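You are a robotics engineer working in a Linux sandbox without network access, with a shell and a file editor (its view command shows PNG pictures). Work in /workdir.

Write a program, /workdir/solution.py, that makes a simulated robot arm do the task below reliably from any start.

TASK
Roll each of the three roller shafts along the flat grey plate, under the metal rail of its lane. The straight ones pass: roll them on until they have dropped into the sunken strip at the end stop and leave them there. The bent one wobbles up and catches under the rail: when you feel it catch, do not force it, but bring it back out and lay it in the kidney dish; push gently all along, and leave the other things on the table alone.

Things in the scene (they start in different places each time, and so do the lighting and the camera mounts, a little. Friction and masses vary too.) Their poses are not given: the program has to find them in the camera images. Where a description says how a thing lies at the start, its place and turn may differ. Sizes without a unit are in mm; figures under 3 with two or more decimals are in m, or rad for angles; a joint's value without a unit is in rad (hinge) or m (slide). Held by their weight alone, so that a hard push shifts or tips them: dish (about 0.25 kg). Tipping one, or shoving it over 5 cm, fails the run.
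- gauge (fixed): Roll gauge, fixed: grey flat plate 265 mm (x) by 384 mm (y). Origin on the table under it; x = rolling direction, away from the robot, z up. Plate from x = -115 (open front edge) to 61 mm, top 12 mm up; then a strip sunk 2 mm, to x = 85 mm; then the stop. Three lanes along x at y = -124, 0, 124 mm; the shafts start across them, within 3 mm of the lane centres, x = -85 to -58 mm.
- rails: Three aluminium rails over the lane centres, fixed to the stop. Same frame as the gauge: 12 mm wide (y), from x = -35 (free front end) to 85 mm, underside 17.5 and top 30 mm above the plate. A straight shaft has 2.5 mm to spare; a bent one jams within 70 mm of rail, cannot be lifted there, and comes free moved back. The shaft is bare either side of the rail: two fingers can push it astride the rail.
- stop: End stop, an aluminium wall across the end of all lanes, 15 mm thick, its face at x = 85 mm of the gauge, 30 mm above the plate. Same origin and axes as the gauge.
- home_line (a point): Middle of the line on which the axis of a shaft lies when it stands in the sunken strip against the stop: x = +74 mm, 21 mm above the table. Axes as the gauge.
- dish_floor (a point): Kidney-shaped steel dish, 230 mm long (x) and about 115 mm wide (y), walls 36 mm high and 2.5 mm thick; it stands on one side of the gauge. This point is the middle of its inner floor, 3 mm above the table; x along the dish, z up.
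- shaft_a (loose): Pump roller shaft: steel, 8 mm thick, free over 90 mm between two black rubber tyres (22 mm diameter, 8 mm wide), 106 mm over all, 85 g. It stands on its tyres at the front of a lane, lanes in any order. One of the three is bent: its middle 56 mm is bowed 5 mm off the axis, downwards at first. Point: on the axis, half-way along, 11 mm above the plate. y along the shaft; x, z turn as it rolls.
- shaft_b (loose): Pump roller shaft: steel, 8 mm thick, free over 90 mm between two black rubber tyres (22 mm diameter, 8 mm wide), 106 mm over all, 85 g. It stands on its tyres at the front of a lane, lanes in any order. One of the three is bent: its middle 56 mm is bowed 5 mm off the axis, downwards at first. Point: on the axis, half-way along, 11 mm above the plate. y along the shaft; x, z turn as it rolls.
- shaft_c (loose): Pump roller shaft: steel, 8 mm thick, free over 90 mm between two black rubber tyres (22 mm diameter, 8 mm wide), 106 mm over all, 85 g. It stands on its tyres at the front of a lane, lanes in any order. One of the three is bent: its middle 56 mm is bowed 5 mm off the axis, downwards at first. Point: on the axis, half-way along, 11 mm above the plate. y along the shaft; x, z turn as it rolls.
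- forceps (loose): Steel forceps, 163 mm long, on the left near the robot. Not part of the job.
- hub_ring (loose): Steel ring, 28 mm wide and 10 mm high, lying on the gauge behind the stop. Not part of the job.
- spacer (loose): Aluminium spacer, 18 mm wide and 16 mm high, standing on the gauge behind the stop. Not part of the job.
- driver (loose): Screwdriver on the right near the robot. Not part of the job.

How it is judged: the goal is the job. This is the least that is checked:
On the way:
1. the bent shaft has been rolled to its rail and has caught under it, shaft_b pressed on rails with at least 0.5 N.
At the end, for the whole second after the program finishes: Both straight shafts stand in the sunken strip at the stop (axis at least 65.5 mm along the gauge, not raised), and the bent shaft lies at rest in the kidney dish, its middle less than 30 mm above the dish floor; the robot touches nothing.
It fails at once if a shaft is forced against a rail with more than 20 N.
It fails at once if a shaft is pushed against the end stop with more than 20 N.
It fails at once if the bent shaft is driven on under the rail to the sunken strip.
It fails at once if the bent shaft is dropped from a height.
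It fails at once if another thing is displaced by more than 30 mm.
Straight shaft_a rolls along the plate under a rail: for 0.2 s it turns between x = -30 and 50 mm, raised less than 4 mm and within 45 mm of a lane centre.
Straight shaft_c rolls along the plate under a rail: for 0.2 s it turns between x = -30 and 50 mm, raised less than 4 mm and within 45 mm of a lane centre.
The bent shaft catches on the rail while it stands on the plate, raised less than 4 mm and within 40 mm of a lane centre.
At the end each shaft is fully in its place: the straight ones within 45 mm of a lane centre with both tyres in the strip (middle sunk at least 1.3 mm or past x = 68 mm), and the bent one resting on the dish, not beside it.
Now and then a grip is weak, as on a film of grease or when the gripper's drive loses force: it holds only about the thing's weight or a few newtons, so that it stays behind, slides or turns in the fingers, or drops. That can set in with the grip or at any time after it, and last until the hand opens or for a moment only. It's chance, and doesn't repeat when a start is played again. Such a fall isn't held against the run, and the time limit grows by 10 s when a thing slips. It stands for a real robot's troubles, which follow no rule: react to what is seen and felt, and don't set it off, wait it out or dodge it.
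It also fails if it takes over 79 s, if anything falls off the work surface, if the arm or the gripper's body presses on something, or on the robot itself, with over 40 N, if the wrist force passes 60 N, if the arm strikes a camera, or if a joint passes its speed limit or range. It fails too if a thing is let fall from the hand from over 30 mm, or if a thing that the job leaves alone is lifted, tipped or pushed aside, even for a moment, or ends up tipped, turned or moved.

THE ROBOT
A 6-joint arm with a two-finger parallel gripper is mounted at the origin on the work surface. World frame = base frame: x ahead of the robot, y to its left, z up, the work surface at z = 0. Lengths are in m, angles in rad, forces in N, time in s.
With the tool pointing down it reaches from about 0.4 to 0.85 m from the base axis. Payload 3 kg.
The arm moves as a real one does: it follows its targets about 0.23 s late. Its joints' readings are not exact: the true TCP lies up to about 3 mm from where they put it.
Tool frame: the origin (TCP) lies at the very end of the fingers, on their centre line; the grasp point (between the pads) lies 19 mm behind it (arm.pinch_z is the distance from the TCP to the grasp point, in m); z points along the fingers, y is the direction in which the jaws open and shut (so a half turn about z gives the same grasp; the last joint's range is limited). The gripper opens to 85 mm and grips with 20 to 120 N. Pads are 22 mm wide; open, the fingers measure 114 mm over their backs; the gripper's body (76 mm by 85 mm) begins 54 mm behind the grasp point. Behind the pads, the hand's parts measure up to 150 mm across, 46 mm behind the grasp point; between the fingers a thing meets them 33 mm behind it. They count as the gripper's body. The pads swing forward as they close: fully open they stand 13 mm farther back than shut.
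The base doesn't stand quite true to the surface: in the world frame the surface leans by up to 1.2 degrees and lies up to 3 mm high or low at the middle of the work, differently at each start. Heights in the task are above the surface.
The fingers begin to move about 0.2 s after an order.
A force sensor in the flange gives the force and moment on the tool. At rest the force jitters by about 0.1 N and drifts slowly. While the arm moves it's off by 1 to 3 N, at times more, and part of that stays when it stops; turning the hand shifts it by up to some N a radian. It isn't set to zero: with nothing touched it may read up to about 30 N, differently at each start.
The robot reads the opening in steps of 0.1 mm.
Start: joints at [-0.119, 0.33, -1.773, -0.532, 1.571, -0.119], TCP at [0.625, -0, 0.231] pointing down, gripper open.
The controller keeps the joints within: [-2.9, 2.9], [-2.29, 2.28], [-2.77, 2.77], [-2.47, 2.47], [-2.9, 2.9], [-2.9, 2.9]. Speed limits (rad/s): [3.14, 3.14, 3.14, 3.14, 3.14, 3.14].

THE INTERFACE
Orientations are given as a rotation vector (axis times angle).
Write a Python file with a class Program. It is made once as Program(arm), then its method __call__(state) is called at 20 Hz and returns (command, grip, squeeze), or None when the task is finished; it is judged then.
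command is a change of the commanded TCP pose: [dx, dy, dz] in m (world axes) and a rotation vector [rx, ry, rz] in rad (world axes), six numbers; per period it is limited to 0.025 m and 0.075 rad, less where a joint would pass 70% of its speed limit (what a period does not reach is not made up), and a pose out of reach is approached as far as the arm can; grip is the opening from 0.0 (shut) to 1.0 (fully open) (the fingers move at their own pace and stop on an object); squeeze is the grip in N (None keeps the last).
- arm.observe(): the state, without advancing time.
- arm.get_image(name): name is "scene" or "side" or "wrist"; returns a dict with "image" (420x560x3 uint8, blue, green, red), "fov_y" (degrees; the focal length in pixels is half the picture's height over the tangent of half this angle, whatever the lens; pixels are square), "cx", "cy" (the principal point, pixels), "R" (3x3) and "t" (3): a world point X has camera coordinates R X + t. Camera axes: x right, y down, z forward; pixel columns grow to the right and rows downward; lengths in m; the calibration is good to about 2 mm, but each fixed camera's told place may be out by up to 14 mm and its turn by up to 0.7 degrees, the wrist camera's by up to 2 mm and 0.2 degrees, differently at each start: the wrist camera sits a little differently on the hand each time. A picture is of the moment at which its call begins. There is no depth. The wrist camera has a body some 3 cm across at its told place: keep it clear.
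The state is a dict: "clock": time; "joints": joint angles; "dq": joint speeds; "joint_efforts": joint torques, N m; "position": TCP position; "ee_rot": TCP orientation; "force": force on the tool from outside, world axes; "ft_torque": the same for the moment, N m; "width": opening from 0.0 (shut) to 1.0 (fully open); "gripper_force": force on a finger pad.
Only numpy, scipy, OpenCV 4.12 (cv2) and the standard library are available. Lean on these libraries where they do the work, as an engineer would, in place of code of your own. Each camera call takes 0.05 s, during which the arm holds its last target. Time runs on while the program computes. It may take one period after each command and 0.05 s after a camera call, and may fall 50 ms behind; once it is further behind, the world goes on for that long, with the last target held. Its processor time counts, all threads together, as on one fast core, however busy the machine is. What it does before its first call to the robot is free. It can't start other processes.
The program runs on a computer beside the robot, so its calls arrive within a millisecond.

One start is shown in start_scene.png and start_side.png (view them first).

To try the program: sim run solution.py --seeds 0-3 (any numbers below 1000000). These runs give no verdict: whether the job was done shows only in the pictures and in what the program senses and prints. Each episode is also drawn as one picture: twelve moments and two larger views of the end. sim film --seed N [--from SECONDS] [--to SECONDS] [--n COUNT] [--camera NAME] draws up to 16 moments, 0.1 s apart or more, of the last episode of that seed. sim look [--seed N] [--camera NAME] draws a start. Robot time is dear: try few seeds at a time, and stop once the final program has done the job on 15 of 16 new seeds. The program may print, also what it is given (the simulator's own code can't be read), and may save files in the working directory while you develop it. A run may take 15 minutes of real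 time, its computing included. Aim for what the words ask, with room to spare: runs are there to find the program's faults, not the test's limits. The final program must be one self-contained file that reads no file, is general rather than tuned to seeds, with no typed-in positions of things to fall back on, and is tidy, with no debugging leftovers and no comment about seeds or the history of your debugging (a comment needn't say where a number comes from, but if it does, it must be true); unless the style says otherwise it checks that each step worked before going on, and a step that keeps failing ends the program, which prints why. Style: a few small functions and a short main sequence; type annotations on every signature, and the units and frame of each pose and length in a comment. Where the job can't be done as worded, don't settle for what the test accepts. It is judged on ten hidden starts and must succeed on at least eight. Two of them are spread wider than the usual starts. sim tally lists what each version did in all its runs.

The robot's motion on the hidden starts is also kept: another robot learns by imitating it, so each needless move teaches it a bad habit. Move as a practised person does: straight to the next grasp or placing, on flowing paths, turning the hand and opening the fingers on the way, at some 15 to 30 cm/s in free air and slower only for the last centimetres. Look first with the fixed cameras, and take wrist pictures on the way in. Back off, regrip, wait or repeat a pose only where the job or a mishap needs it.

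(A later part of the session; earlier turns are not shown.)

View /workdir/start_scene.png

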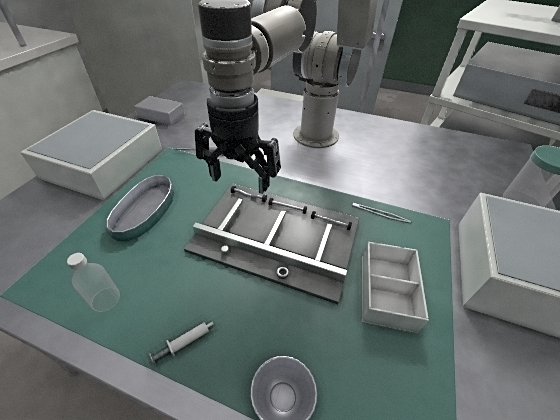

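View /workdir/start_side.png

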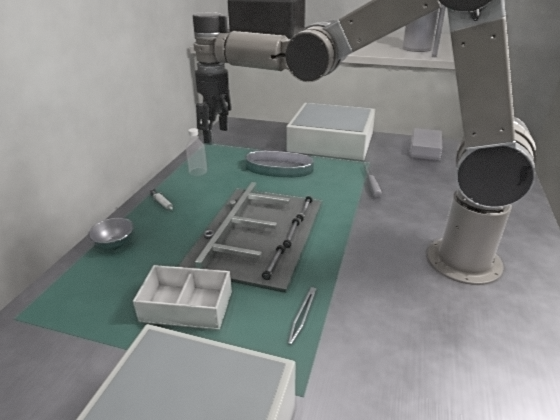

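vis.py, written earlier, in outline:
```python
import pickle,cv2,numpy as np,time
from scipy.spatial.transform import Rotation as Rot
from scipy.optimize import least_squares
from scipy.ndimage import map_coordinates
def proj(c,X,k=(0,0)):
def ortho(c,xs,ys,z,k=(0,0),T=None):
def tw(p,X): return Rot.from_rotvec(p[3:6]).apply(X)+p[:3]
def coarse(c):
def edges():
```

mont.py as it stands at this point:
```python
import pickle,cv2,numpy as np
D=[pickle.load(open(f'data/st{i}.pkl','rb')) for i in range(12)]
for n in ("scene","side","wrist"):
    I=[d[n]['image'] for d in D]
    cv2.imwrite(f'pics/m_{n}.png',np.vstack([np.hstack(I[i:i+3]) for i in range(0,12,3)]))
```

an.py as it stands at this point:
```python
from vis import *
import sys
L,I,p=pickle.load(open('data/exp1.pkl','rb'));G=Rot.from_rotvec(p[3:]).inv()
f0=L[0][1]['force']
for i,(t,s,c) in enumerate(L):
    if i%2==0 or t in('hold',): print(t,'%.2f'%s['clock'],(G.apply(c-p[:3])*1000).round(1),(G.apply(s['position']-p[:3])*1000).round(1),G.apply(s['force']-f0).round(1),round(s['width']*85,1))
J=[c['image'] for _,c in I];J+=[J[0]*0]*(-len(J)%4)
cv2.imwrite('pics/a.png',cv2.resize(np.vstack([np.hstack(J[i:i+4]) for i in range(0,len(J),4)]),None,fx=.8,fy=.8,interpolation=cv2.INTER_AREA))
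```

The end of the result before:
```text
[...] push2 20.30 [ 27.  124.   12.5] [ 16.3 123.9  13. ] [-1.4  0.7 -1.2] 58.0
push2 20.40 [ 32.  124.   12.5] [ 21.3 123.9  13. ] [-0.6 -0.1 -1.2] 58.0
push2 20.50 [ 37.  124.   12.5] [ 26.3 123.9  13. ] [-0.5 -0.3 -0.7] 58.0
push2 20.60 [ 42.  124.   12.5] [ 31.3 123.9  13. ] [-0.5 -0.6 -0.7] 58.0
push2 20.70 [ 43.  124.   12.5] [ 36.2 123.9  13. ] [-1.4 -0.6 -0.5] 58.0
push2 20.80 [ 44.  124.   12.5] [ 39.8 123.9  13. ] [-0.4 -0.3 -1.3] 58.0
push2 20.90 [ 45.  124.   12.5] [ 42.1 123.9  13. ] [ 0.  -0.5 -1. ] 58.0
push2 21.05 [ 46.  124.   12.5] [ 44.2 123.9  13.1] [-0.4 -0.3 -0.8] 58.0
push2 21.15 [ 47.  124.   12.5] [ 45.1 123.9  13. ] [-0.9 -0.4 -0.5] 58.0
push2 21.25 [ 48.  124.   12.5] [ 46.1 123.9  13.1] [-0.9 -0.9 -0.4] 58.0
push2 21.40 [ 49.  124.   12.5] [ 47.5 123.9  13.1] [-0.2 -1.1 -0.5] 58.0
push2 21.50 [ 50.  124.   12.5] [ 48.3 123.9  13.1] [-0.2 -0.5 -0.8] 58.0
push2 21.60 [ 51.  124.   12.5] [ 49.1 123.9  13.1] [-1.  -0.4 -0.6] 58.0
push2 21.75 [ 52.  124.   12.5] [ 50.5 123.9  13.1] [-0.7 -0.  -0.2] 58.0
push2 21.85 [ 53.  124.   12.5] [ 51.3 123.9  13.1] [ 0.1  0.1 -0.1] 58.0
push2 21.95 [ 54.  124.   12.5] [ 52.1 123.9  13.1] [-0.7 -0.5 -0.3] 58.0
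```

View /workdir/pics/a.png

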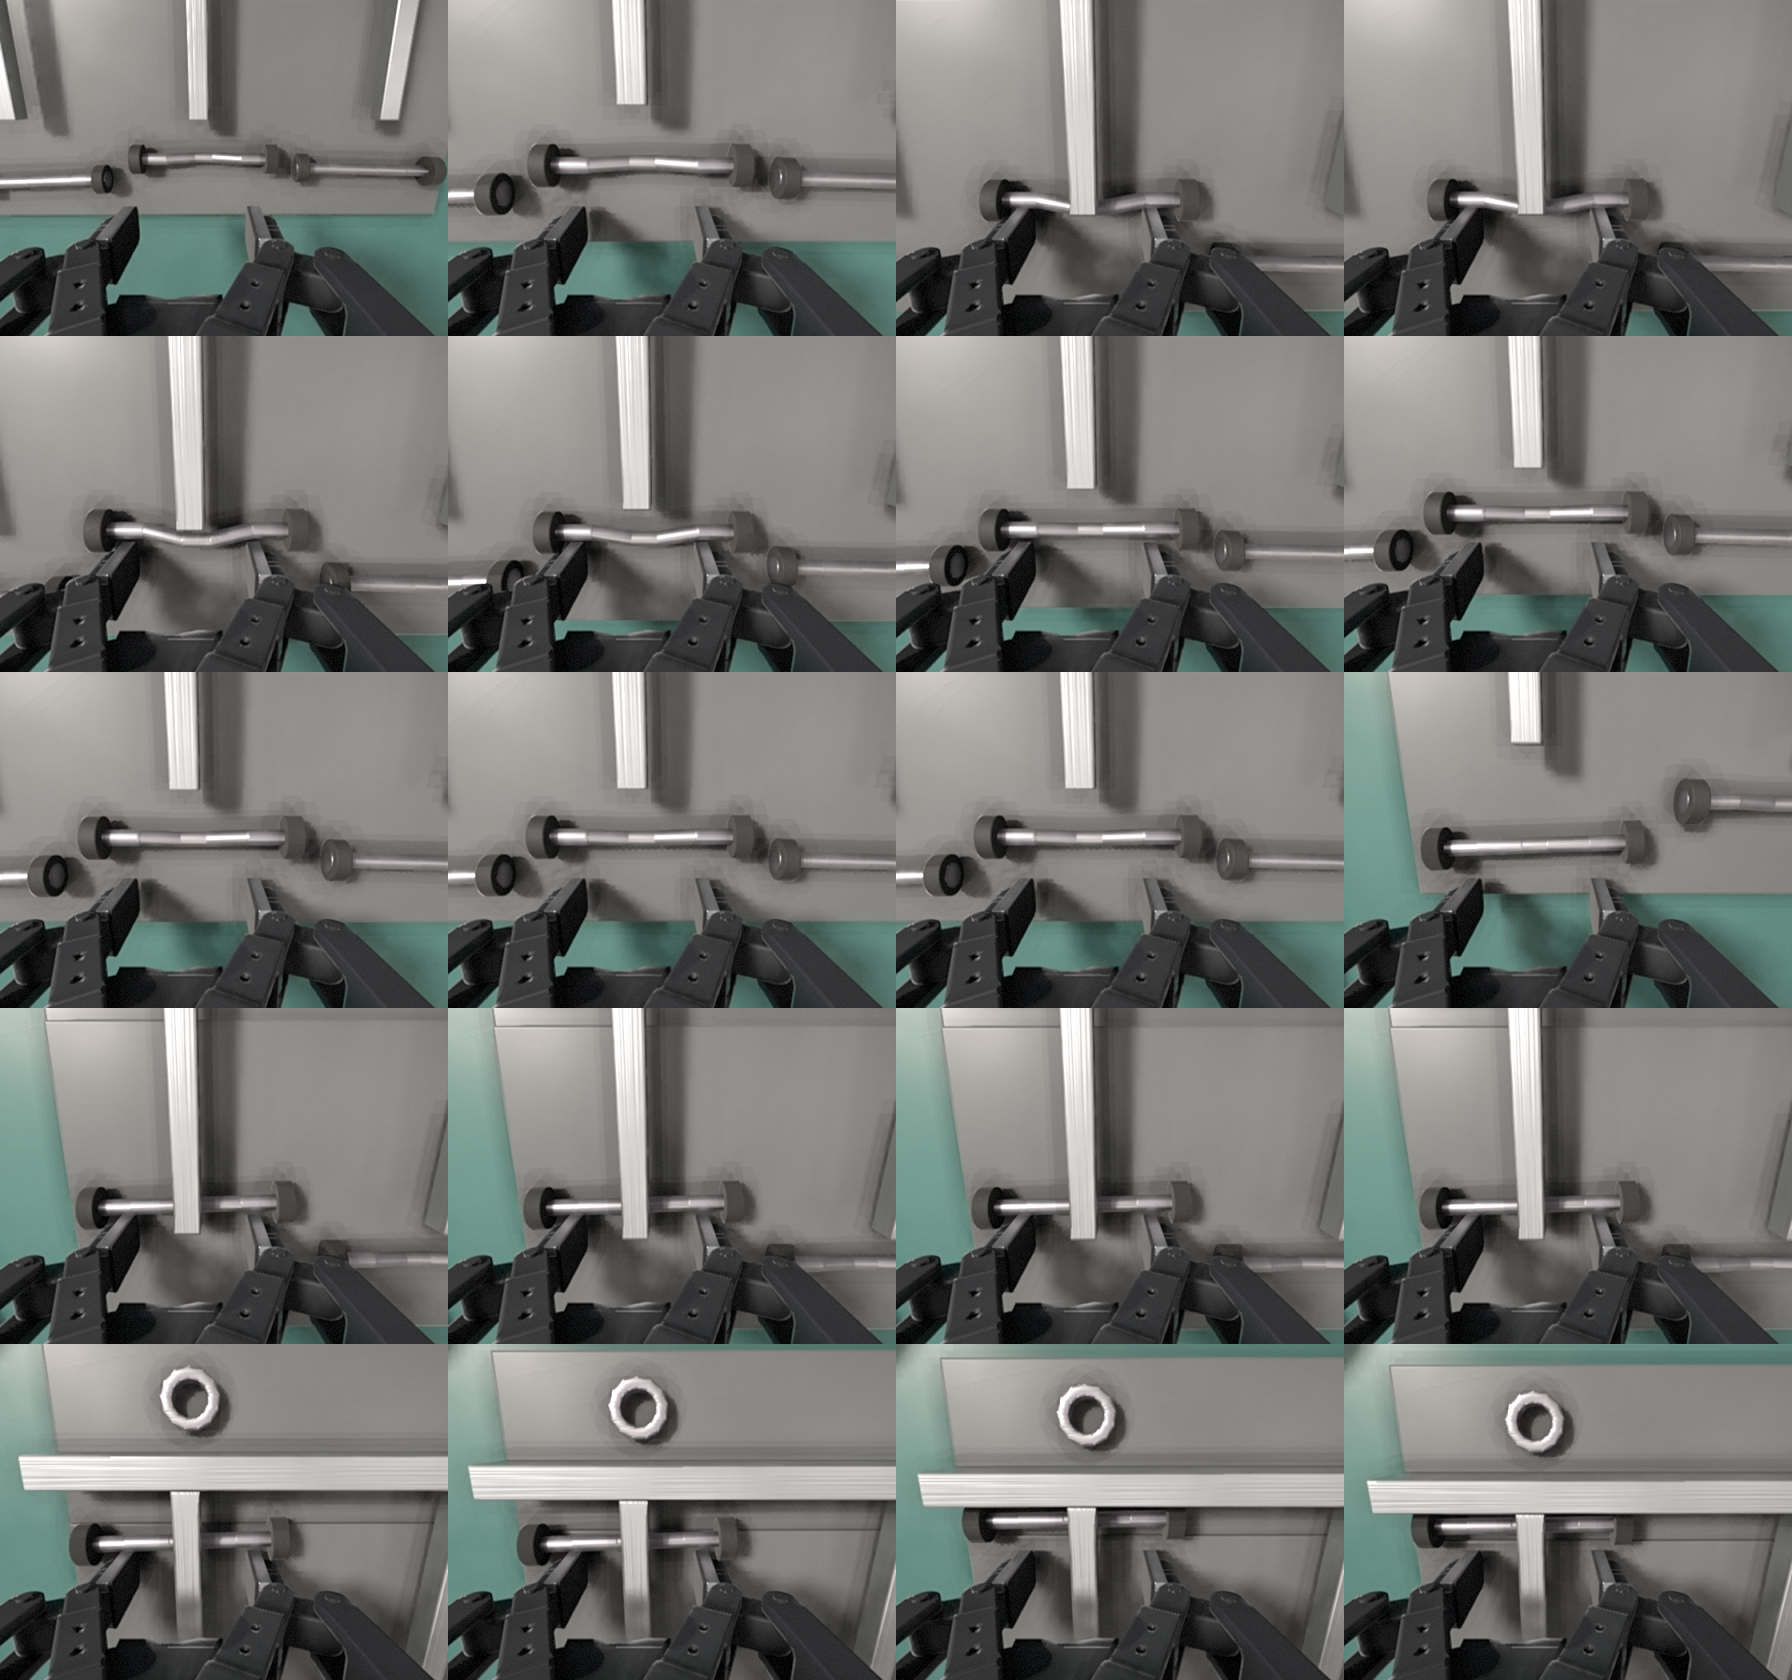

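```bash
cd /workdir; cat > o.py <<'E'
from vis import *
pw=np.load('data/p_wrist.npy');ps=np.load('data/p_scene.npy')
R=[np.hstack([ortho(d[n],np.arange(-.105,-.04,.0005),np.arange(-.2,.2,.0005),.023,T=p[i]) for n,p in(('scene',ps),('wrist',pw))]) for i,d in enumerate(D)]
cv2.imwrite('pics/a.png',np.vstack(R))
R=[ortho(d['scene'],np.arange(-.3,.2,.0015),np.arange(-.6,.6,.0015),.036,T=ps[i]) for i,d in enumerate(D)]
cv2.imwrite('pics/b.png',np.vstack([np.hstack(R[i:i+2]) for i in range(0,12,2)]))
E
python3 o.py
```

View /workdir/pics/a.png

View /workdir/pics/b.png

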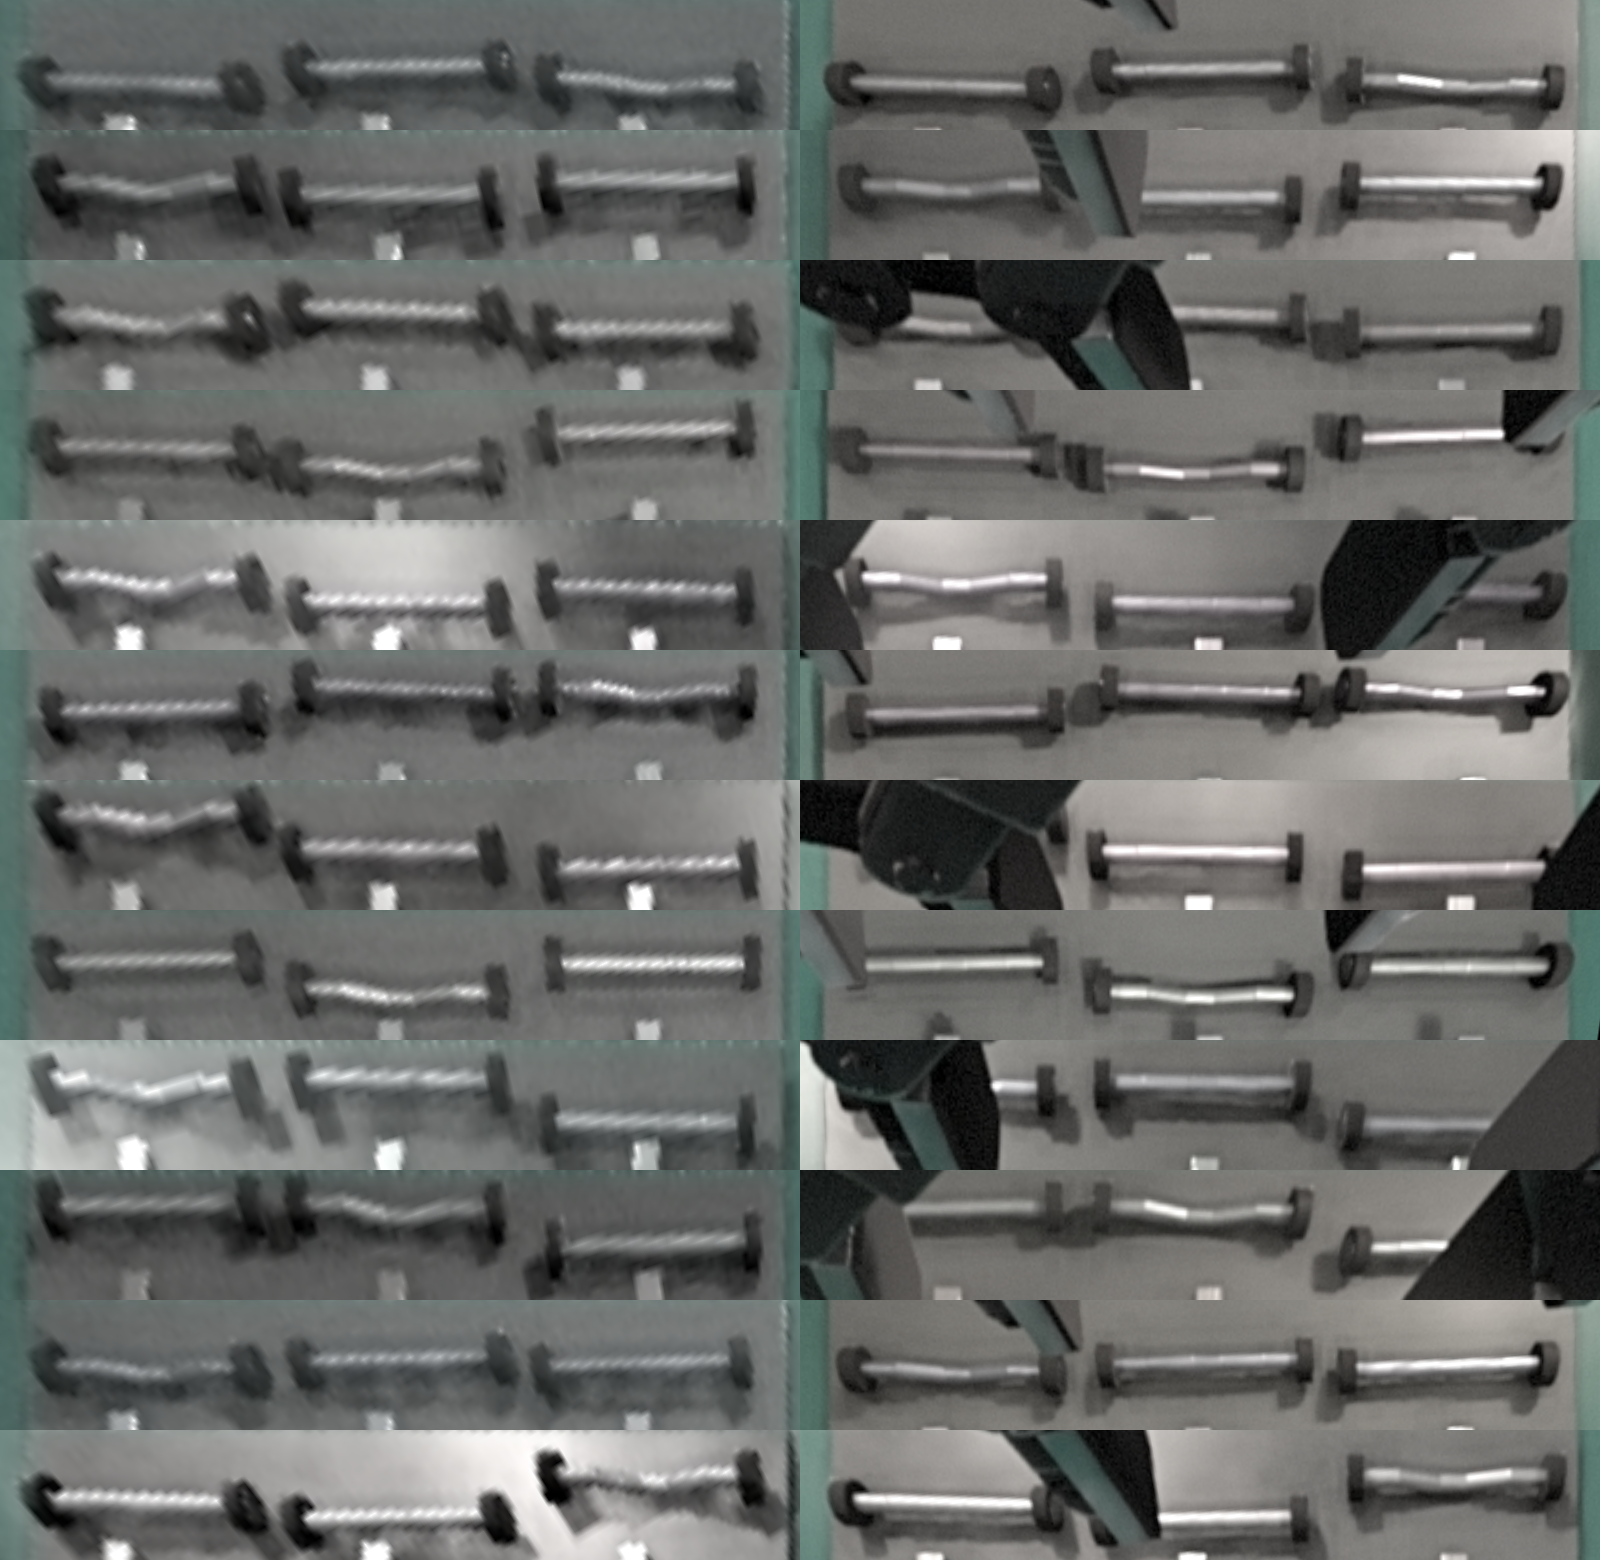

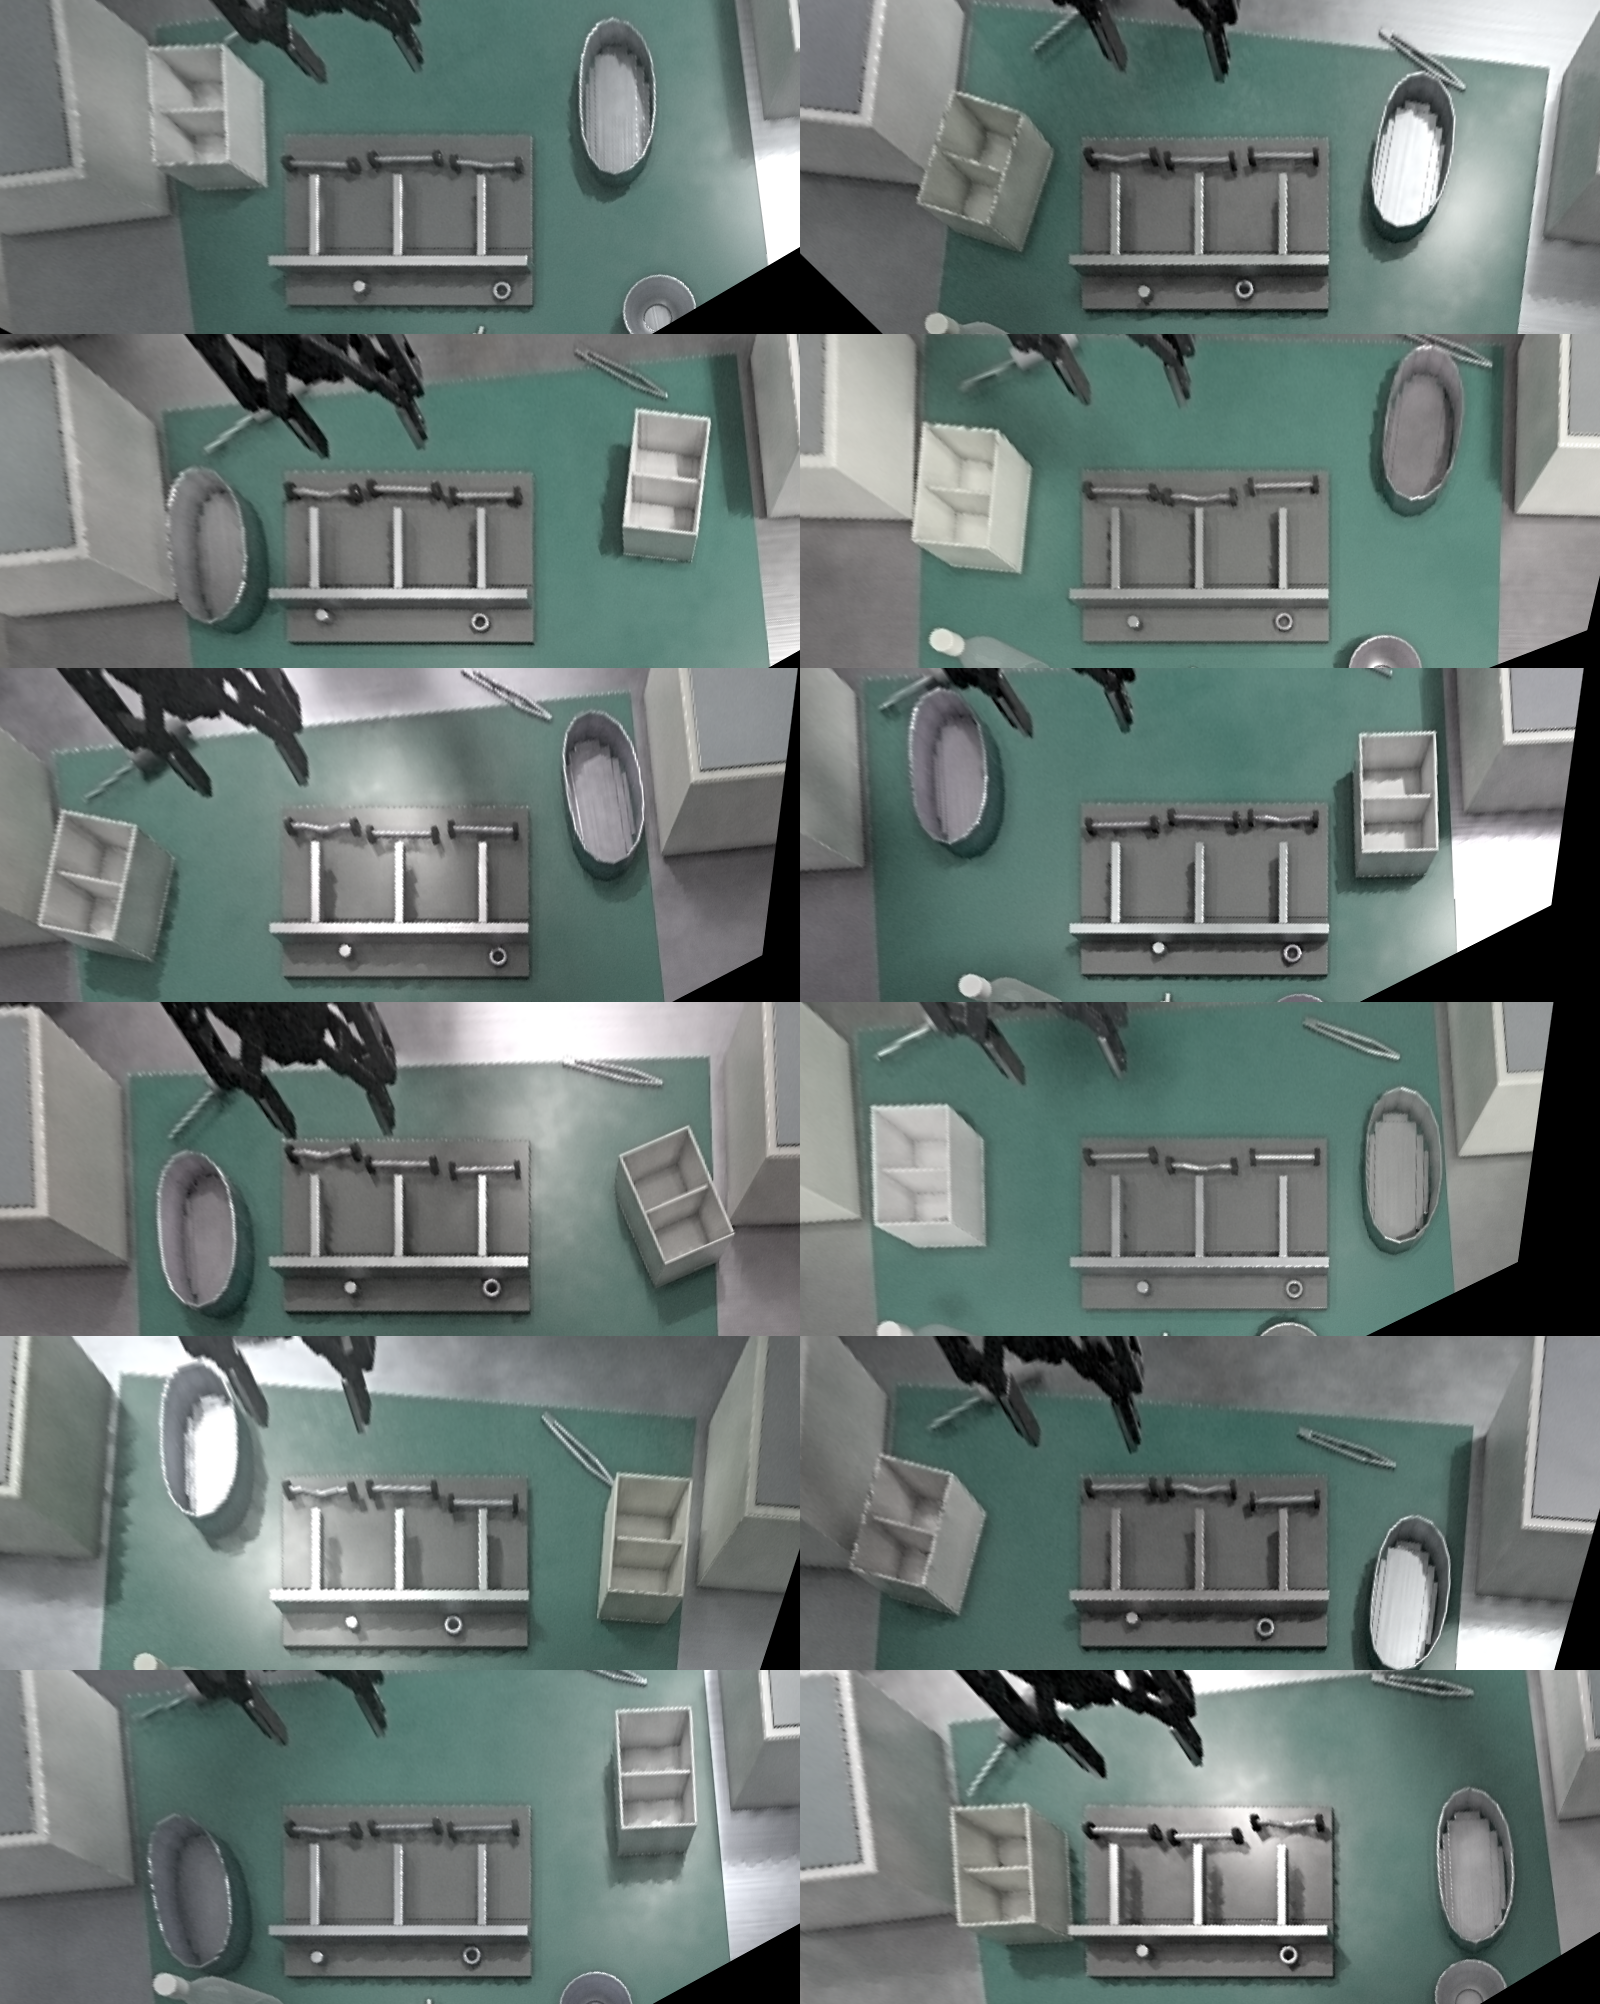

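```bash
cd /workdir; cat > part1.py <<'E'
"""Roll three shafts through a roll gauge and lay the bent one in the kidney dish.

Lengths are in mm, speeds in mm/s, angles in rad, forces in N and times in s. Points and
poses are in the gauge frame (origin on the table, x = rolling direction, z up) unless a
comment says world. Metres appear only where the robot's interface is read or written.
"""
from collections.abc import Callable, Generator, Sequence
from dataclasses import dataclass, replace
from typing import Any

import cv2
import numpy as np
from scipy.ndimage import gaussian_filter1d
from scipy.optimize import least_squares
from scipy.spatial.transform import Rotation

Array = np.ndarray
Command = tuple[Array, float, float]  # TCP step (world; m, rad), grip (0..1), squeeze (N)
Steps = Generator[Command, None, Any]  # a motion: yields one command per control period

# The gauge (mm, gauge frame).
LANES = (-124.0, 0.0, 124.0)  # y
PLATE_FRONT, PLATE_BACK, PLATE_HALF, PLATE_TOP = -115.0, 150.0, 192.0, 12.0  # x, x, y, z
RAIL_FRONT, RAIL_HALF, RAIL_TOP = -35.0, 6.0, 42.0  # x, y, z
STOP_FACE, STOP_BACK = 85.0, 100.0  # x
SHAFT_STARTS = (-92.0, -52.0)  # x range in which a shaft's axis is sought at first
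CATCH_ZONE = (-46.0, 38.0)  # x range of the axis in which a bent shaft can meet its rail
STRIP_X = 65.5  # a shaft whose axis is past this x stands in the strip

# Shaft and dish (mm).
BAR_RADIUS, TYRE_RADIUS, TYRE_SPAN, BOW = 4.0, 11.0, 49.0, 5.0  # span: middle to tyre
AXIS_Z = PLATE_TOP + TYRE_RADIUS
DISH_RADII, DISH_RIM, DISH_FLOOR = np.array([114.0, 56.0]), 36.0, 3.0
SEEN_WHOLE, SEEN_HALF = 0.55, 0.3  # least likeness (0..1) of a shaft in full and in half view


class Failure(Exception):
    """A step that did not work, with the reason."""


@dataclass
class Frame:
    """Pose of the gauge in the world frame (origin in mm)."""
    turn: Rotation
    origin: Array


@dataclass
class View:
    """A picture; a point X (mm) has the camera coordinates R X + t. Focal and centre in px."""
    image: Array
    R: Array
    t: Array
    focal: float
    centre: Array
    rows: int  # how many rows from the top are clear of the hand

    def project(self, points: Array) -> tuple[Array, Array]:
        """Pixels of the points (mm), and the scale there in px per mm."""
        local = points @ self.R.T + self.t
        scale = self.focal / np.maximum(local[..., 2:], 1.0)
        return local[..., :2] * scale + self.centre, scale

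    def within(self, frame: Frame) -> "View":
        """This world view, made to take points in the given frame."""
        return replace(self, R=self.R @ frame.turn.as_matrix(), t=self.R @ frame.origin + self.t)


@dataclass
class Shaft:
    """A shaft as seen: its middle (mm), the unit vector along it, and the likeness (0..1)."""
    middle: Array
    axis: Array
    likeness: float


@dataclass
class Dish:
    """The dish: middle (x, y in mm) and heading of its long axis (rad)."""
    middle: Array
    yaw: float

    def radius(self, points: Array) -> Array:
        """How far out the points (mm) lie: 0 at the middle, 1 on the wall."""
        local = (points[..., :2] - self.middle) @ planar(self.yaw)
        return np.linalg.norm(local / DISH_RADII, axis=-1)


# ---------------------------------------------------------------- seeing

def planar(yaw: float) -> Array:
    """2x2 matrix of a turn by yaw (rad)."""
    return np.array([[np.cos(yaw), -np.sin(yaw)], [np.sin(yaw), np.cos(yaw)]])


def grid(*axes: Any) -> Array:
    """All combinations of the given coordinates, stacked along the last axis."""
    return np.stack(np.meshgrid(*axes, indexing="ij"), -1).astype(float)


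def sample(image: Array, pixels: Array) -> Array:
    """The image at a 2-D array of pixels; NaN outside it."""
    return cv2.remap(np.asarray(image, np.float32), pixels.astype(np.float32), None,
                     cv2.INTER_LINEAR, borderValue=(np.nan,) * 4)


def photograph(arm: Any, camera: str) -> View:
    """A picture for points in the world frame (mm)."""
    shot = arm.get_image(camera)
    height = shot["image"].shape[0]
    return View(shot["image"].astype(np.float32), np.array(shot["R"]), 1000 * np.array(shot["t"]),
                height / 2 / np.tan(np.radians(shot["fov_y"]) / 2),
                np.array([shot["cx"], shot["cy"]]), 255 if camera == "wrist" else height)


def grey(view: View) -> Array:
    return cv2.cvtColor(view.image, cv2.COLOR_BGR2GRAY)


def best_match(features: Array, places: Array, reach: tuple[float, float], yaws: Array,
               template: Callable[[Array, float], Array]) -> tuple[float, Array, float]:
    """Slide and turn a template, reaching so far (mm) in x and y, over a top view whose pixels
    lie at the places (mm). Gives the best correlation, its place (x, y) and its yaw."""
    step = places[1, 0, 0] - places[0, 0, 0]
    nx, ny = (int(r / step) for r in reach)
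    offsets = step * grid(np.arange(-nx, nx + 1), np.arange(-ny, ny + 1))
    found = []
    for yaw in yaws:
        pattern = template(offsets @ planar(yaw), yaw).astype(np.float32)
        fit = cv2.matchTemplate(features.astype(np.float32), pattern, cv2.TM_CCORR)
        _, score, _, (column, row) = cv2.minMaxLoc(fit)
        found.append((score, places[row + nx, column + ny, :2], float(yaw)))
    return max(found, key=lambda match: match[0])


def spot_gauge(view: View, xs: Array, ys: Array, yaws: Array) -> Frame:
    """Rough pose of the bright comb of rails and stop; xs, ys: the world area (mm) searched."""
    def comb(local: Array, _yaw: float) -> Array:
        mask = is_metal(local).astype(float)
        return mask / mask.sum() - 1 / mask.size

    places = grid(xs, ys, RAIL_TOP)[:, :, 0]
    top = np.nan_to_num(sample(view.image[..., 2], view.project(places)[0]))
    narrow = cv2.morphologyEx(top, cv2.MORPH_TOPHAT, np.ones((9, 9)))
    _, place, yaw = best_match(np.minimum(narrow, 80), places, (170, 220), yaws, comb)
    return Frame(Rotation.from_rotvec([0, 0, yaw]), np.append(place, 0.0))


def is_metal(points: Array) -> Array:
    """Whether the points (mm) lie, seen from above, on a rail or on the stop."""
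    x, y = points[..., 0], np.abs(points[..., 1])
    rail = (x > RAIL_FRONT) & (np.minimum(y, np.abs(y - LANES[2])) < RAIL_HALF)
    return (rail | (x > STOP_FACE) & (y < PLATE_HALF)) & (x < STOP_BACK)


def gauge_outline() -> tuple[Array, Array]:
    """Points (mm) on the top edges of plate, stop and rails, with anticlockwise tangents."""
    faces = [(PLATE_FRONT, PLATE_BACK, -PLATE_HALF, PLATE_HALF, PLATE_TOP),
             (STOP_FACE, STOP_BACK, -PLATE_HALF, PLATE_HALF, RAIL_TOP)]
    faces += [(RAIL_FRONT, STOP_FACE, y - RAIL_HALF, y + RAIL_HALF, RAIL_TOP) for y in LANES]
    points, tangents = [], []
    for x0, x1, y0, y1, z in faces:
        corners = np.array([(x0, y0, z), (x1, y0, z), (x1, y1, z), (x0, y1, z)])
        for start, end in zip(corners, np.roll(corners, -1, 0)):
            length = np.linalg.norm(end - start)
            for along in np.linspace(4, length - 4, max(3, int(length / 7))):
                tangents.append((end - start) / length)
                points.append(start + along * tangents[-1])
    return np.array(points), np.array(tangents)


OUTLINE, OUTLINE_TANGENTS = gauge_outline()


def find_edges(view: View, reach: float) -> tuple[Array, Array, Array]:
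    """Outline points (mm) whose edge shows within reach (px) of where it is expected, the
    pixels where it does, and the inward normals there."""
    pixels = view.project(OUTLINE)[0]
    normals = (view.project(OUTLINE + OUTLINE_TANGENTS)[0] - pixels) @ planar(np.pi / 2)
    normals /= np.linalg.norm(normals, axis=1, keepdims=True)
    shifts = np.arange(-reach - 1, reach + 1.1, 0.25)
    lines = pixels[:, None] + shifts[:, None] * normals[:, None]
    bright = sample(grey(view), lines)
    not_green = 2.5 * sample(view.image[..., 2] - view.image[..., 1], lines)
    profiles = np.nan_to_num(np.where(OUTLINE[:, 2:] == RAIL_TOP, bright, not_green))
    slopes = gaussian_filter1d(profiles, 2.5, axis=1, order=1)
    shift = shifts[slopes.argmax(1)]
    good = (slopes.max(1) > 2.5) & (np.abs(shift) < reach) & (bright.min(1) > 25)
    return OUTLINE[good], (pixels + shift[:, None] * normals)[good], normals[good]


def fit_gauge(views: Sequence[View], frame: Frame, reaches: Sequence[float]) -> Frame:
    """Refine the gauge's pose on its edges in world views: one round for each reach (px)."""
    def unpack(values: Array) -> Frame:
        return Frame(Rotation.from_rotvec(values[3:6] / 100), values[:3])

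    def misfit(values: Array) -> Array:
        errors = [0.2 * values[3:5]]  # the table is nearly level
        for view, (points, pixels, normals) in zip(views, edges):
            offset = view.within(unpack(values)).project(points)[0] - pixels
            colour_bleed = values[6] * (points[:, 2] == PLATE_TOP)
            errors.append((offset * normals).sum(1) - colour_bleed)
        return np.concatenate(errors)

    for reach in reaches:
        edges = [find_edges(view.within(frame), reach) for view in views]
        start = np.r_[frame.origin, 100 * frame.turn.as_rotvec(), 0.5]
        fit = least_squares(misfit, start, loss="soft_l1", f_scale=0.3, ftol=1e-4)
        frame = unpack(fit.x)
    if np.sum(np.abs(fit.fun) < 0.7) < len(OUTLINE) / 4:
        raise Failure("the gauge was not found in the pictures")
    return frame


def find_dish(view: View) -> Dish:
    """The dish beside the gauge: an oval rim, grey inside and mostly green around."""
    def oval(local: Array, yaw: float) -> Array:
        radius = np.linalg.norm(local / DISH_RADII, axis=-1)
        slope = local / DISH_RADII ** 2
        outside = (radius - 1) * (radius + 1e-6) / (np.linalg.norm(slope, axis=-1) + 1e-9)  # mm
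        angle = 2 * (np.arctan2(slope[..., 1], slope[..., 0]) + yaw)
        rim = np.exp(-(outside / 3.5) ** 2)
        inner, around = (outside < 0) & (outside > -25), (outside > 3) & (outside < 15)
        return np.dstack([rim * np.cos(angle) / rim.sum(), rim * np.sin(angle) / rim.sum(),
                          (around / around.sum() - inner / inner.sum()) / 2])

    def search(places: Array, yaws: Array) -> tuple[float, Array, float]:
        top = np.nan_to_num(sample(view.image, view.project(places)[0]))
        along_x, along_y = np.gradient(top.mean(2))
        edge = (along_x + 1j * along_y) ** 2
        edge /= np.abs(edge) + 25
        green = np.clip(6 * (top[..., 1] - top[..., 2]) / (top[..., 1] + 10), 0, 1)
        return best_match(np.dstack([edge.real, edge.imag, green]), places, (130, 130), yaws, oval)

    area = grid(np.arange(-420, 300, 5), np.arange(-700, 700, 5), DISH_RIM)[:, :, 0]
    _, (x, y), yaw = search(area, np.radians(np.arange(-90, 90, 12)))
    near = np.arange(-150, 151, 2.5)
    score, middle, yaw = search(grid(x + near, y + near, DISH_RIM)[:, :, 0],
                                yaw + np.radians(np.arange(-9, 10, 3)))
    if score < 0.3:
        raise Failure("the dish was not found in the pictures")
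    return Dish(middle, yaw)


def contrast_image(view: View) -> Array:
    """Log brightness of the part of the picture that is clear of the hand."""
    return np.log(cv2.GaussianBlur(grey(view), (0, 0), 0.6)[:view.rows] + 10)


def probe(view: View, image: Array, middles: Array, axes: Array, spots: Array) -> Array:
    """The image at spots (mm along, mm across as seen) of each of some supposed shafts."""
    end_a, scale_a = view.project(middles - TYRE_SPAN * axes)
    end_b, scale_b = view.project(middles + TYRE_SPAN * axes)
    along = (end_b - end_a) / (2 * TYRE_SPAN)
    across = along @ planar(np.pi / 2) / np.linalg.norm(along, axis=1, keepdims=True)
    basis = np.stack([along, across * (scale_a + scale_b) / 2], 1)
    pixels = (end_a + end_b)[:, None] / 2 + spots.reshape(-1, 2) @ basis
    return sample(image, pixels).reshape(len(middles), *spots.shape[:-1])


def likeness(view: View, image: Array, middles: Array, axes: Array) -> Array:
    """How much (up to 1) each supposed shaft shows two dark tyres and a light bar between."""
    def credit(contrast: Array) -> Array:
        return np.nan_to_num(np.tanh(4 * contrast)).mean(1)

    tyre = probe(view, image, middles, axes, grid([-51, -47, 47, 51], [-14, -7.5, 7.5, 14]))
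    neck = probe(view, image, middles, axes, grid([-49, 49, -37, 37], [-7.5, 0, 7.5]))
    bar = probe(view, image, middles, axes, grid([-38, -31, -24, 24, 31, 38], [-5, -1, 1, 5]))
    tyres = credit(np.minimum(tyre[..., 0] - tyre[..., 1], tyre[..., 3] - tyre[..., 2]))
    necks = credit((neck[:, 2:] - neck[:, :2]).mean(2))
    ridge = credit(bar[..., 1:3].mean(2) - bar[..., ::3].mean(2))
    return 0.4 * tyres + 0.25 * necks + 0.35 * ridge


def find_in_lane(view: View, lane: float, span: tuple[float, float]) -> Shaft:
    """The likeliest shaft standing across the lane (y, mm) with its axis in the x span (mm)."""
    def best(poses: Array) -> tuple[Array, Shaft]:
        x, y, skew = poses.reshape(-1, 3).T
        middles = np.c_[x, y, np.full_like(x, AXIS_Z)]
        axes = np.c_[-np.sin(skew), np.cos(skew), np.zeros_like(x)]
        scores = likeness(view, image, middles, axes)
        i = scores.argmax()
        return np.array([x[i], y[i], skew[i]]), Shaft(middles[i], axes[i], float(scores[i]))

    image = contrast_image(view)
    pose, _ = best(grid(np.arange(*span, 1.5), lane + np.arange(-9, 10, 3), [-0.06, 0, 0.06]))
    fine = np.linspace(-1, 1, 7)
    return best(pose + grid(1.5 * fine, 2 * fine, 0.04 * fine))[1]


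def bentness(view: View, shaft: Shaft) -> float:
    """How far the middle of a shaft seems to sag: 0 if straight, about 1 for the full bow."""
    def ridge(alongs: Array) -> Array:
        points = shaft.middle + alongs[:, None, None] * shaft.axis + np.outer(heights, [0, 0, 1])
        profile = np.nan_to_num(sample(image, view.project(points)[0]).mean(0))
        return gaussian_filter1d(profile, 10, order=2)

    image = contrast_image(view)
    heights = np.arange(-24, 24.1, 0.25)  # mm above the axis
    ends = ridge(np.r_[-38:-27, 28:39])[56:-56]
    fit = np.correlate(ridge(np.r_[-9:10])[20:-40], ends, "valid")
    return float(0.25 * (36 - fit.argmax()) / BOW)


def floor_height(points: Array, dish: Dish) -> Array:
    """Height (mm) of the surface that a tyre stands on at the points (mm)."""
    x, y = points[..., 0], points[..., 1]
    plate = (x > PLATE_FRONT) & (x < PLATE_BACK) & (np.abs(y) < PLATE_HALF)
    return np.select([plate, dish.radius(points) < 1], [PLATE_TOP, DISH_FLOOR], 0.0)


def find_loose(views: Sequence[View], dish: Dish, guesses: Array) -> Shaft:
    """The likeliest shaft lying or leaning near one of the guesses: rows of x, y (mm) of the
    middle, heading and rise (rad). The first view sifts the guesses; all views refine them."""
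    def place(poses: Array) -> tuple[Array, Array]:
        yaw, rise = poses[:, 2], poses[:, 3]
        axes = np.c_[np.cos(yaw) * np.cos(rise), np.sin(yaw) * np.cos(rise), np.sin(rise)]
        rests = [floor_height(poses[:, :2] + end * axes[:, :2], dish) - end * axes[:, 2]
                 for end in (-TYRE_SPAN, TYRE_SPAN)]
        return np.c_[poses[:, :2], np.maximum(*rests) + TYRE_RADIUS], axes

    def rate(poses: Array, count: int) -> Array:
        middles, axes = place(poses)
        scores = [likeness(view, image, middles, axes) for view, image in seen[:count]]
        in_strip = (np.abs(middles[:, 0] - 72) < 14) & (np.abs(axes[:, 0]) < 0.2)
        passed = in_strip & (np.abs(middles[:, 1]) < PLATE_HALF)
        return np.where(passed, 0.0, np.sum(scores, 0) - 0.15 * np.abs(poses[:, 3]))

    seen = [(view, contrast_image(view)) for view in views]
    scores = np.concatenate([rate(part, 1) for part in np.array_split(guesses, 1 + len(guesses) // 4000)])
    poses = guesses[np.argsort(-scores)[:3 + len(guesses) // 2000]]
    noise = np.random.default_rng(0).normal(size=(6, 60, 4)) * [3, 3, 0.05, 0.15]
    noise[:, 0] = 0
    for jitter, size in zip(noise, (1.5, 1, 1, 0.6, 0.4, 0.2)):
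        tries = poses[:, None] + size * jitter
        scores = rate(tries.reshape(-1, 4), len(views)).reshape(len(poses), -1)
        poses = tries[np.arange(len(poses)), scores.argmax(1)]
    middles, axes = place(poses[[scores.max(1).argmax()]])
    return Shaft(middles[0], axes[0], float(likeness(*seen[0], middles, axes)[0]))
E
cat > t1.py <<'E'
from part1 import *
import part1,pickle,time
cv2.setNumThreads(1)
np.set_printoptions(precision=2,suppress=True,linewidth=170)
class A:
    def __init__(s,d):s.d=d
    def get_image(s,n):return s.d[n]
bm=part1.best_match
def b2(*a):
    r=bm(*a);print('   m',round(r[0],2),end='');return r
part1.best_match=b2
for i in range(12):
    a=A(pickle.load(open(f'data/st{i}.pkl','rb')));t=time.process_time()
    s,w=photograph(a,'scene'),photograph(a,'wrist')
    f=spot_gauge(s,np.arange(230,950,4),np.arange(-460,460,4),np.radians(np.arange(-30,31,2)))
    fs=fit_gauge([s],f,(4,2,2));x,y,_=f.origin;yaw=fs.turn.as_rotvec()[2]
    f=spot_gauge(w,x+np.arange(-210,210,3),y+np.arange(-260,260,3),yaw+np.radians([-1,0,1]))
    fw=fit_gauge([w],f,(6,3,2));t1=time.process_time()
    sv=s.within(fs);d=find_dish(sv);t2=time.process_time()
    S=[find_in_lane(sv,l,SHAFT_STARTS) for l in LANES];t3=time.process_time()
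    print('\n',i,fw.origin,fw.turn.as_rotvec()*100,d.middle,round(d.yaw,2),np.array([t1-t,t2-t1,t3-t2]))
    print('   ',*[np.r_[q.middle[:2],q.likeness,bentness(sv,q)] for q in S])
    wv=replace(w.within(fw),rows=420);S=[find_in_lane(wv,l,SHAFT_STARTS) for l in LANES]
    print('   ',*[np.r_[q.middle[:2],q.likeness,bentness(wv,q)] for q in S])
    if i==3:F,W=fw,w
L,I,p=pickle.load(open('data/exp1.pkl','rb'))
for k,(t,c) in enumerate(I):
    w=photograph(A({'wrist':c}),'wrist');v=w.within(F);q=find_in_lane(v,0 if k<11 else 124,(-92,78))
    t=time.process_time();f=fit_gauge([W,w],F,(4,));t=time.process_time()-t
    pts,px,n=find_edges(v,5);e=((v.project(pts)[0]-px)*n).sum(1)
    print(k,q.middle,round(q.likeness,2),bentness(v,q),f.origin-F.origin,(f.turn*F.turn.inv()).as_rotvec()*100,len(e),np.median(abs(e)).round(2),round(t,3))
E
OMP_NUM_THREADS=1 python3 t1.py
```

```text
   m 61.4   m 63.25   m 0.78   m 0.92
 0 [619.24 -92.91   1.29] [  1.04   0.44 -12.57] [-155.   322.5] 0.0 [0.07 0.11 0.01]
    [ -63.   -130.      0.88    0.  ] [-71.   -1.    0.9   0. ] [-64.   123.33   0.92   1.  ]
    [ -61.5  -127.      0.97    0.1 ] [-70.5    1.33   0.98   0.1 ] [-63.5  126.33   0.98   1.  ]
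   m 52.14   m 62.1   m 0.81   m 0.9
 1 [574.1  -50.21  -2.17] [-0.27  2.21 11.71] [-72.5 315. ] -0.21 [0.06 0.1  0.01]
    [ -77.   -124.67    0.96    0.95] [-72.    -4.67   0.95   0.1 ] [-78.   122.67   0.95  -0.05]
    [ -75.5  -121.      0.82    1.  ] [-74.     1.33   0.53   1.3 ] [-78.5  123.33   0.98   0.05]
   m 54.65   m 59.97   m 0.73   m 0.69
 2 [536.29 -91.73  -1.88] [  0.67   0.37 -10.79] [  15.  -287.5] 0.1 [0.06 0.1  0.01]
    [ -76.   -127.      0.94    0.7 ] [-80.    -2.33   0.95   0.  ] [-71.   122.33   0.95   0.  ]
    [ -85.5  -126.33    0.49    0.45] [-78.   -11.     0.46   0.5 ] [-69.   124.     0.98   0.25]
   m 58.97   m 62.19   m 0.94   m 0.94
 3 [611.85  -7.04   0.72] [ 0.34 -1.43  2.01] [-165.   332.5] -0.16 [0.07 0.11 0.01]
    [ -77.   -126.33    0.92    0.05] [-68.    -3.67   0.93   0.9 ] [-85.5  122.67   0.94   0.  ]
    [ -74.   -127.67    0.96    0.  ] [-65.5   -5.33   0.98   1.15] [-83.   114.33   0.76  -0.2 ]
   m 60.85   m 61.58   m 0.88   m 0.91
 4 [548.18  72.38  -0.01] [ -0.37   1.8  -10.83] [-122.5  302.5] 0.16 [0.05 0.11 0.01]
    [ -75.5  -121.67    0.88    1.1 ] [-64.5   -0.67   0.9    0.  ] [-70.   122.67   0.93   0.  ]
    [ -74.5  -120.33    0.9     1.05] [-62.5    1.67   0.94   0.  ] [-69.5 121.    0.6  -0.2]
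   m 61.84   m 60.73   m 0.92   m 0.92
 5 [631.2   66.09  -1.57] [ 1.47 -0.17 -5.74] [-150. -380.] 0.05 [0.06 0.11 0.01]
    [ -75.   -123.33    0.96    0.1 ] [-85.     1.67   0.95   0.1 ] [-85.   122.67   0.96   0.9 ]
    [ -72.5  -122.33    0.97    0.1 ] [-84.     2.33   0.99  -0.1 ] [-84.5  125.67   0.99   1.3 ]
   m 64.32   m 60.54   m 0.96   m 1.05
 6 [519.62 -26.8    2.82] [ 0.31  1.92 -3.27] [  42.5 -305. ] 0.05 [0.06 0.11 0.01]
    [ -87.   -123.33    0.93    1.  ] [-69.    -2.33   0.95   0.05] [-61.   124.67   0.95  -0.15]
    [ -91.5  -134.33    0.52    1.15] [-69.    -2.33   0.99   0.  ] [-61.   124.67   0.92   0.05]
   m 57.64   m 58.74   m 0.87   m 0.88
 7 [610.87  72.1    3.98] [ 1.55  0.17 -7.03] [-55.  302.5] -0.05 [0.06 0.1  0.01]
    [ -81.   -125.      0.94    0.05] [-65.5    0.     0.97   0.9 ] [-79.   126.33   0.98   0.  ]
    [ -78.   -125.33    0.81   -0.25] [-64.    -4.33   0.99   0.9 ] [-76.5  125.67   0.99   0.35]
   m 56.91   m 58.57   m 0.81   m 0.86
 8 [532.34  13.93  -0.86] [-0.26  1.29  7.21] [-145.  -302.5] 0.0 [0.05 0.1  0.01]
    [ -84.5  -128.33    0.83    1.1 ] [-86.    -0.67   0.9    0.1 ] [-64.   124.     0.89  -0.1 ]
    [ -79.5  -125.33    0.65   -0.15] [-83.     1.67   0.97  -0.1 ] [-65.   124.67   0.49   0.8 ]
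   m 51.45   m 54.32   m 0.87   m 0.97
 9 [514.68  47.59  -1.75] [-1.08  1.2   7.24] [ 85.  312.5] -0.16 [0.05 0.1  0.01]
    [ -86.   -124.      0.91    0.05] [-85.    -2.33   0.93   0.9 ] [-66.5  125.     0.93   0.15]
    [ -86.5  -124.      0.74    0.4 ] [-85.     0.67   0.95   1.05] [-67.5  132.33   0.72   0.3 ]
   m 59.64   m 61.12   m 0.65   m 0.69
 10 [612.7  -35.98  -2.36] [ 0.61  1.7  -9.1 ] [  32.5 -315. ] 0.16 [0.05 0.11 0.01]
    [ -71.5  -122.67    0.86    1.05] [-75.5    0.67   0.87   0.1 ] [-73.   118.67   0.84   0.  ]
    [ -69.   -120.33    0.9     1.1 ] [-74.5    1.67   0.97  -0.05] [-72.5  121.     0.99   0.05]
   m 58.78   m 62.23   m 0.81   m 1.03
 11 [579.11 -80.63  -2.23] [ -1.13  -0.37 -12.41] [ -7.5 410. ] 0.05 [0.05 0.1  0.01]
    [ -69.   -128.67    0.96    0.05] [-62.     0.     0.96   0.  ] [-83.5  124.67   0.91   1.3 ]
    [ -69.5  -121.67    0.94    0.05] [-59.5   -1.33   0.73  -0.35] [-82.   127.67   0.98   1.05]
0 [-64.  -6.  23.] 0.98 1.55 [ 0.26  0.11 -0.82] [ 0.23 -0.42  0.01] 103 1.5 0.01
1 [-63.5  -8.   23. ] 0.98 1.3 [ 0.23 -0.02 -0.77] [ 0.25 -0.64 -0.01] 40 3.25 0.008
2 [-20.     0.67  23.  ] 0.35 1.1 [ 0.06 -0.04 -0.39] [ 0.22 -0.19 -0.01] 31 1.75 0.007
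3 [-20.5   0.   23. ] 0.34 -0.65 [ 0.05 -0.04 -0.36] [ 0.2  -0.17 -0.01] 30 1.75 0.007
4 [-39.5    1.33  23.  ] 0.35 -0.4 [ 0.05 -0.05 -0.32] [ 0.2  -0.13 -0.  ] 28 1.75 0.008
5 [-37.     0.67  23.  ] 0.32 0.45 [ 0.13 -0.02 -0.68] [ 0.22 -0.44 -0.03] 36 1.75 0.007
6 [-56.5    2.33  23.  ] 0.38 -0.8 [ 0.14 -0.03 -0.65] [ 0.26 -0.44 -0.01] 33 2.75 0.007
7 [-57.5   -4.67  23.  ] 0.97 -0.15 [ 0.13 -0.03 -0.53] [ 0.24 -0.38 -0.  ] 30 2.75 0.007
8 [-58.5   -6.67  23.  ] 0.98 0.2 [ 0.17 -0.04 -0.63] [ 0.26 -0.47 -0.  ] 32 3.5 0.008
9 [-58.5  -6.   23. ] 0.98 0.05 [ 0.15 -0.05 -0.56] [ 0.25 -0.41  0.  ] 30 3.5 0.007
10 [-58.5  -6.   23. ] 0.98 0.15 [ 0.16 -0.04 -0.58] [ 0.25 -0.44  0.  ] 31 3.25 0.008
11 [-80.5 119.   23. ] 0.98 0.25 [ 0.17  0.01 -0.38] [-0.   -0.44 -0.09] 44 1.63 0.009
12 [-11.5 124.   23. ] 0.33 1.6 [ 0.03 -0.04 -0.27] [ 0.05 -0.13 -0.02] 44 1.0 0.006
13 [-21.5 130.   23. ] 0.31 -0.4 [ 0.03 -0.03 -0.24] [ 0.08 -0.12 -0.03] 47 1.0 0.006
14 [ -9. 124.  23.] 0.3 1.6 [ 0.03 -0.03 -0.26] [ 0.06 -0.11 -0.03] 47 0.75 0.007
15 [ -8.5  123.33  23.  ] 0.3 1.3 [ 0.03 -0.03 -0.27] [ 0.06 -0.11 -0.03] 47 1.0 0.006
16 [ 73.   121.67  23.  ] 0.73 -0.8 [ 0.19 -0.05  0.41] [ 0.08  0.42 -0.15] 71 1.75 0.007
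17 [ 75.   120.33  23.  ] 0.87 0.6 [ 0.18 -0.05  0.36] [ 0.05  0.44 -0.15] 73 2.0 0.007
18 [ 75.5  122.67  23.  ] 0.69 0.0 [ 0.19 -0.06  0.4 ] [ 0.15  0.4  -0.15] 80 2.75 0.007
19 [ 75.   127.67  23.  ] 0.59 0.05 [ 0.18 -0.06  0.38] [ 0.13  0.41 -0.14] 86 2.75 0.007
```

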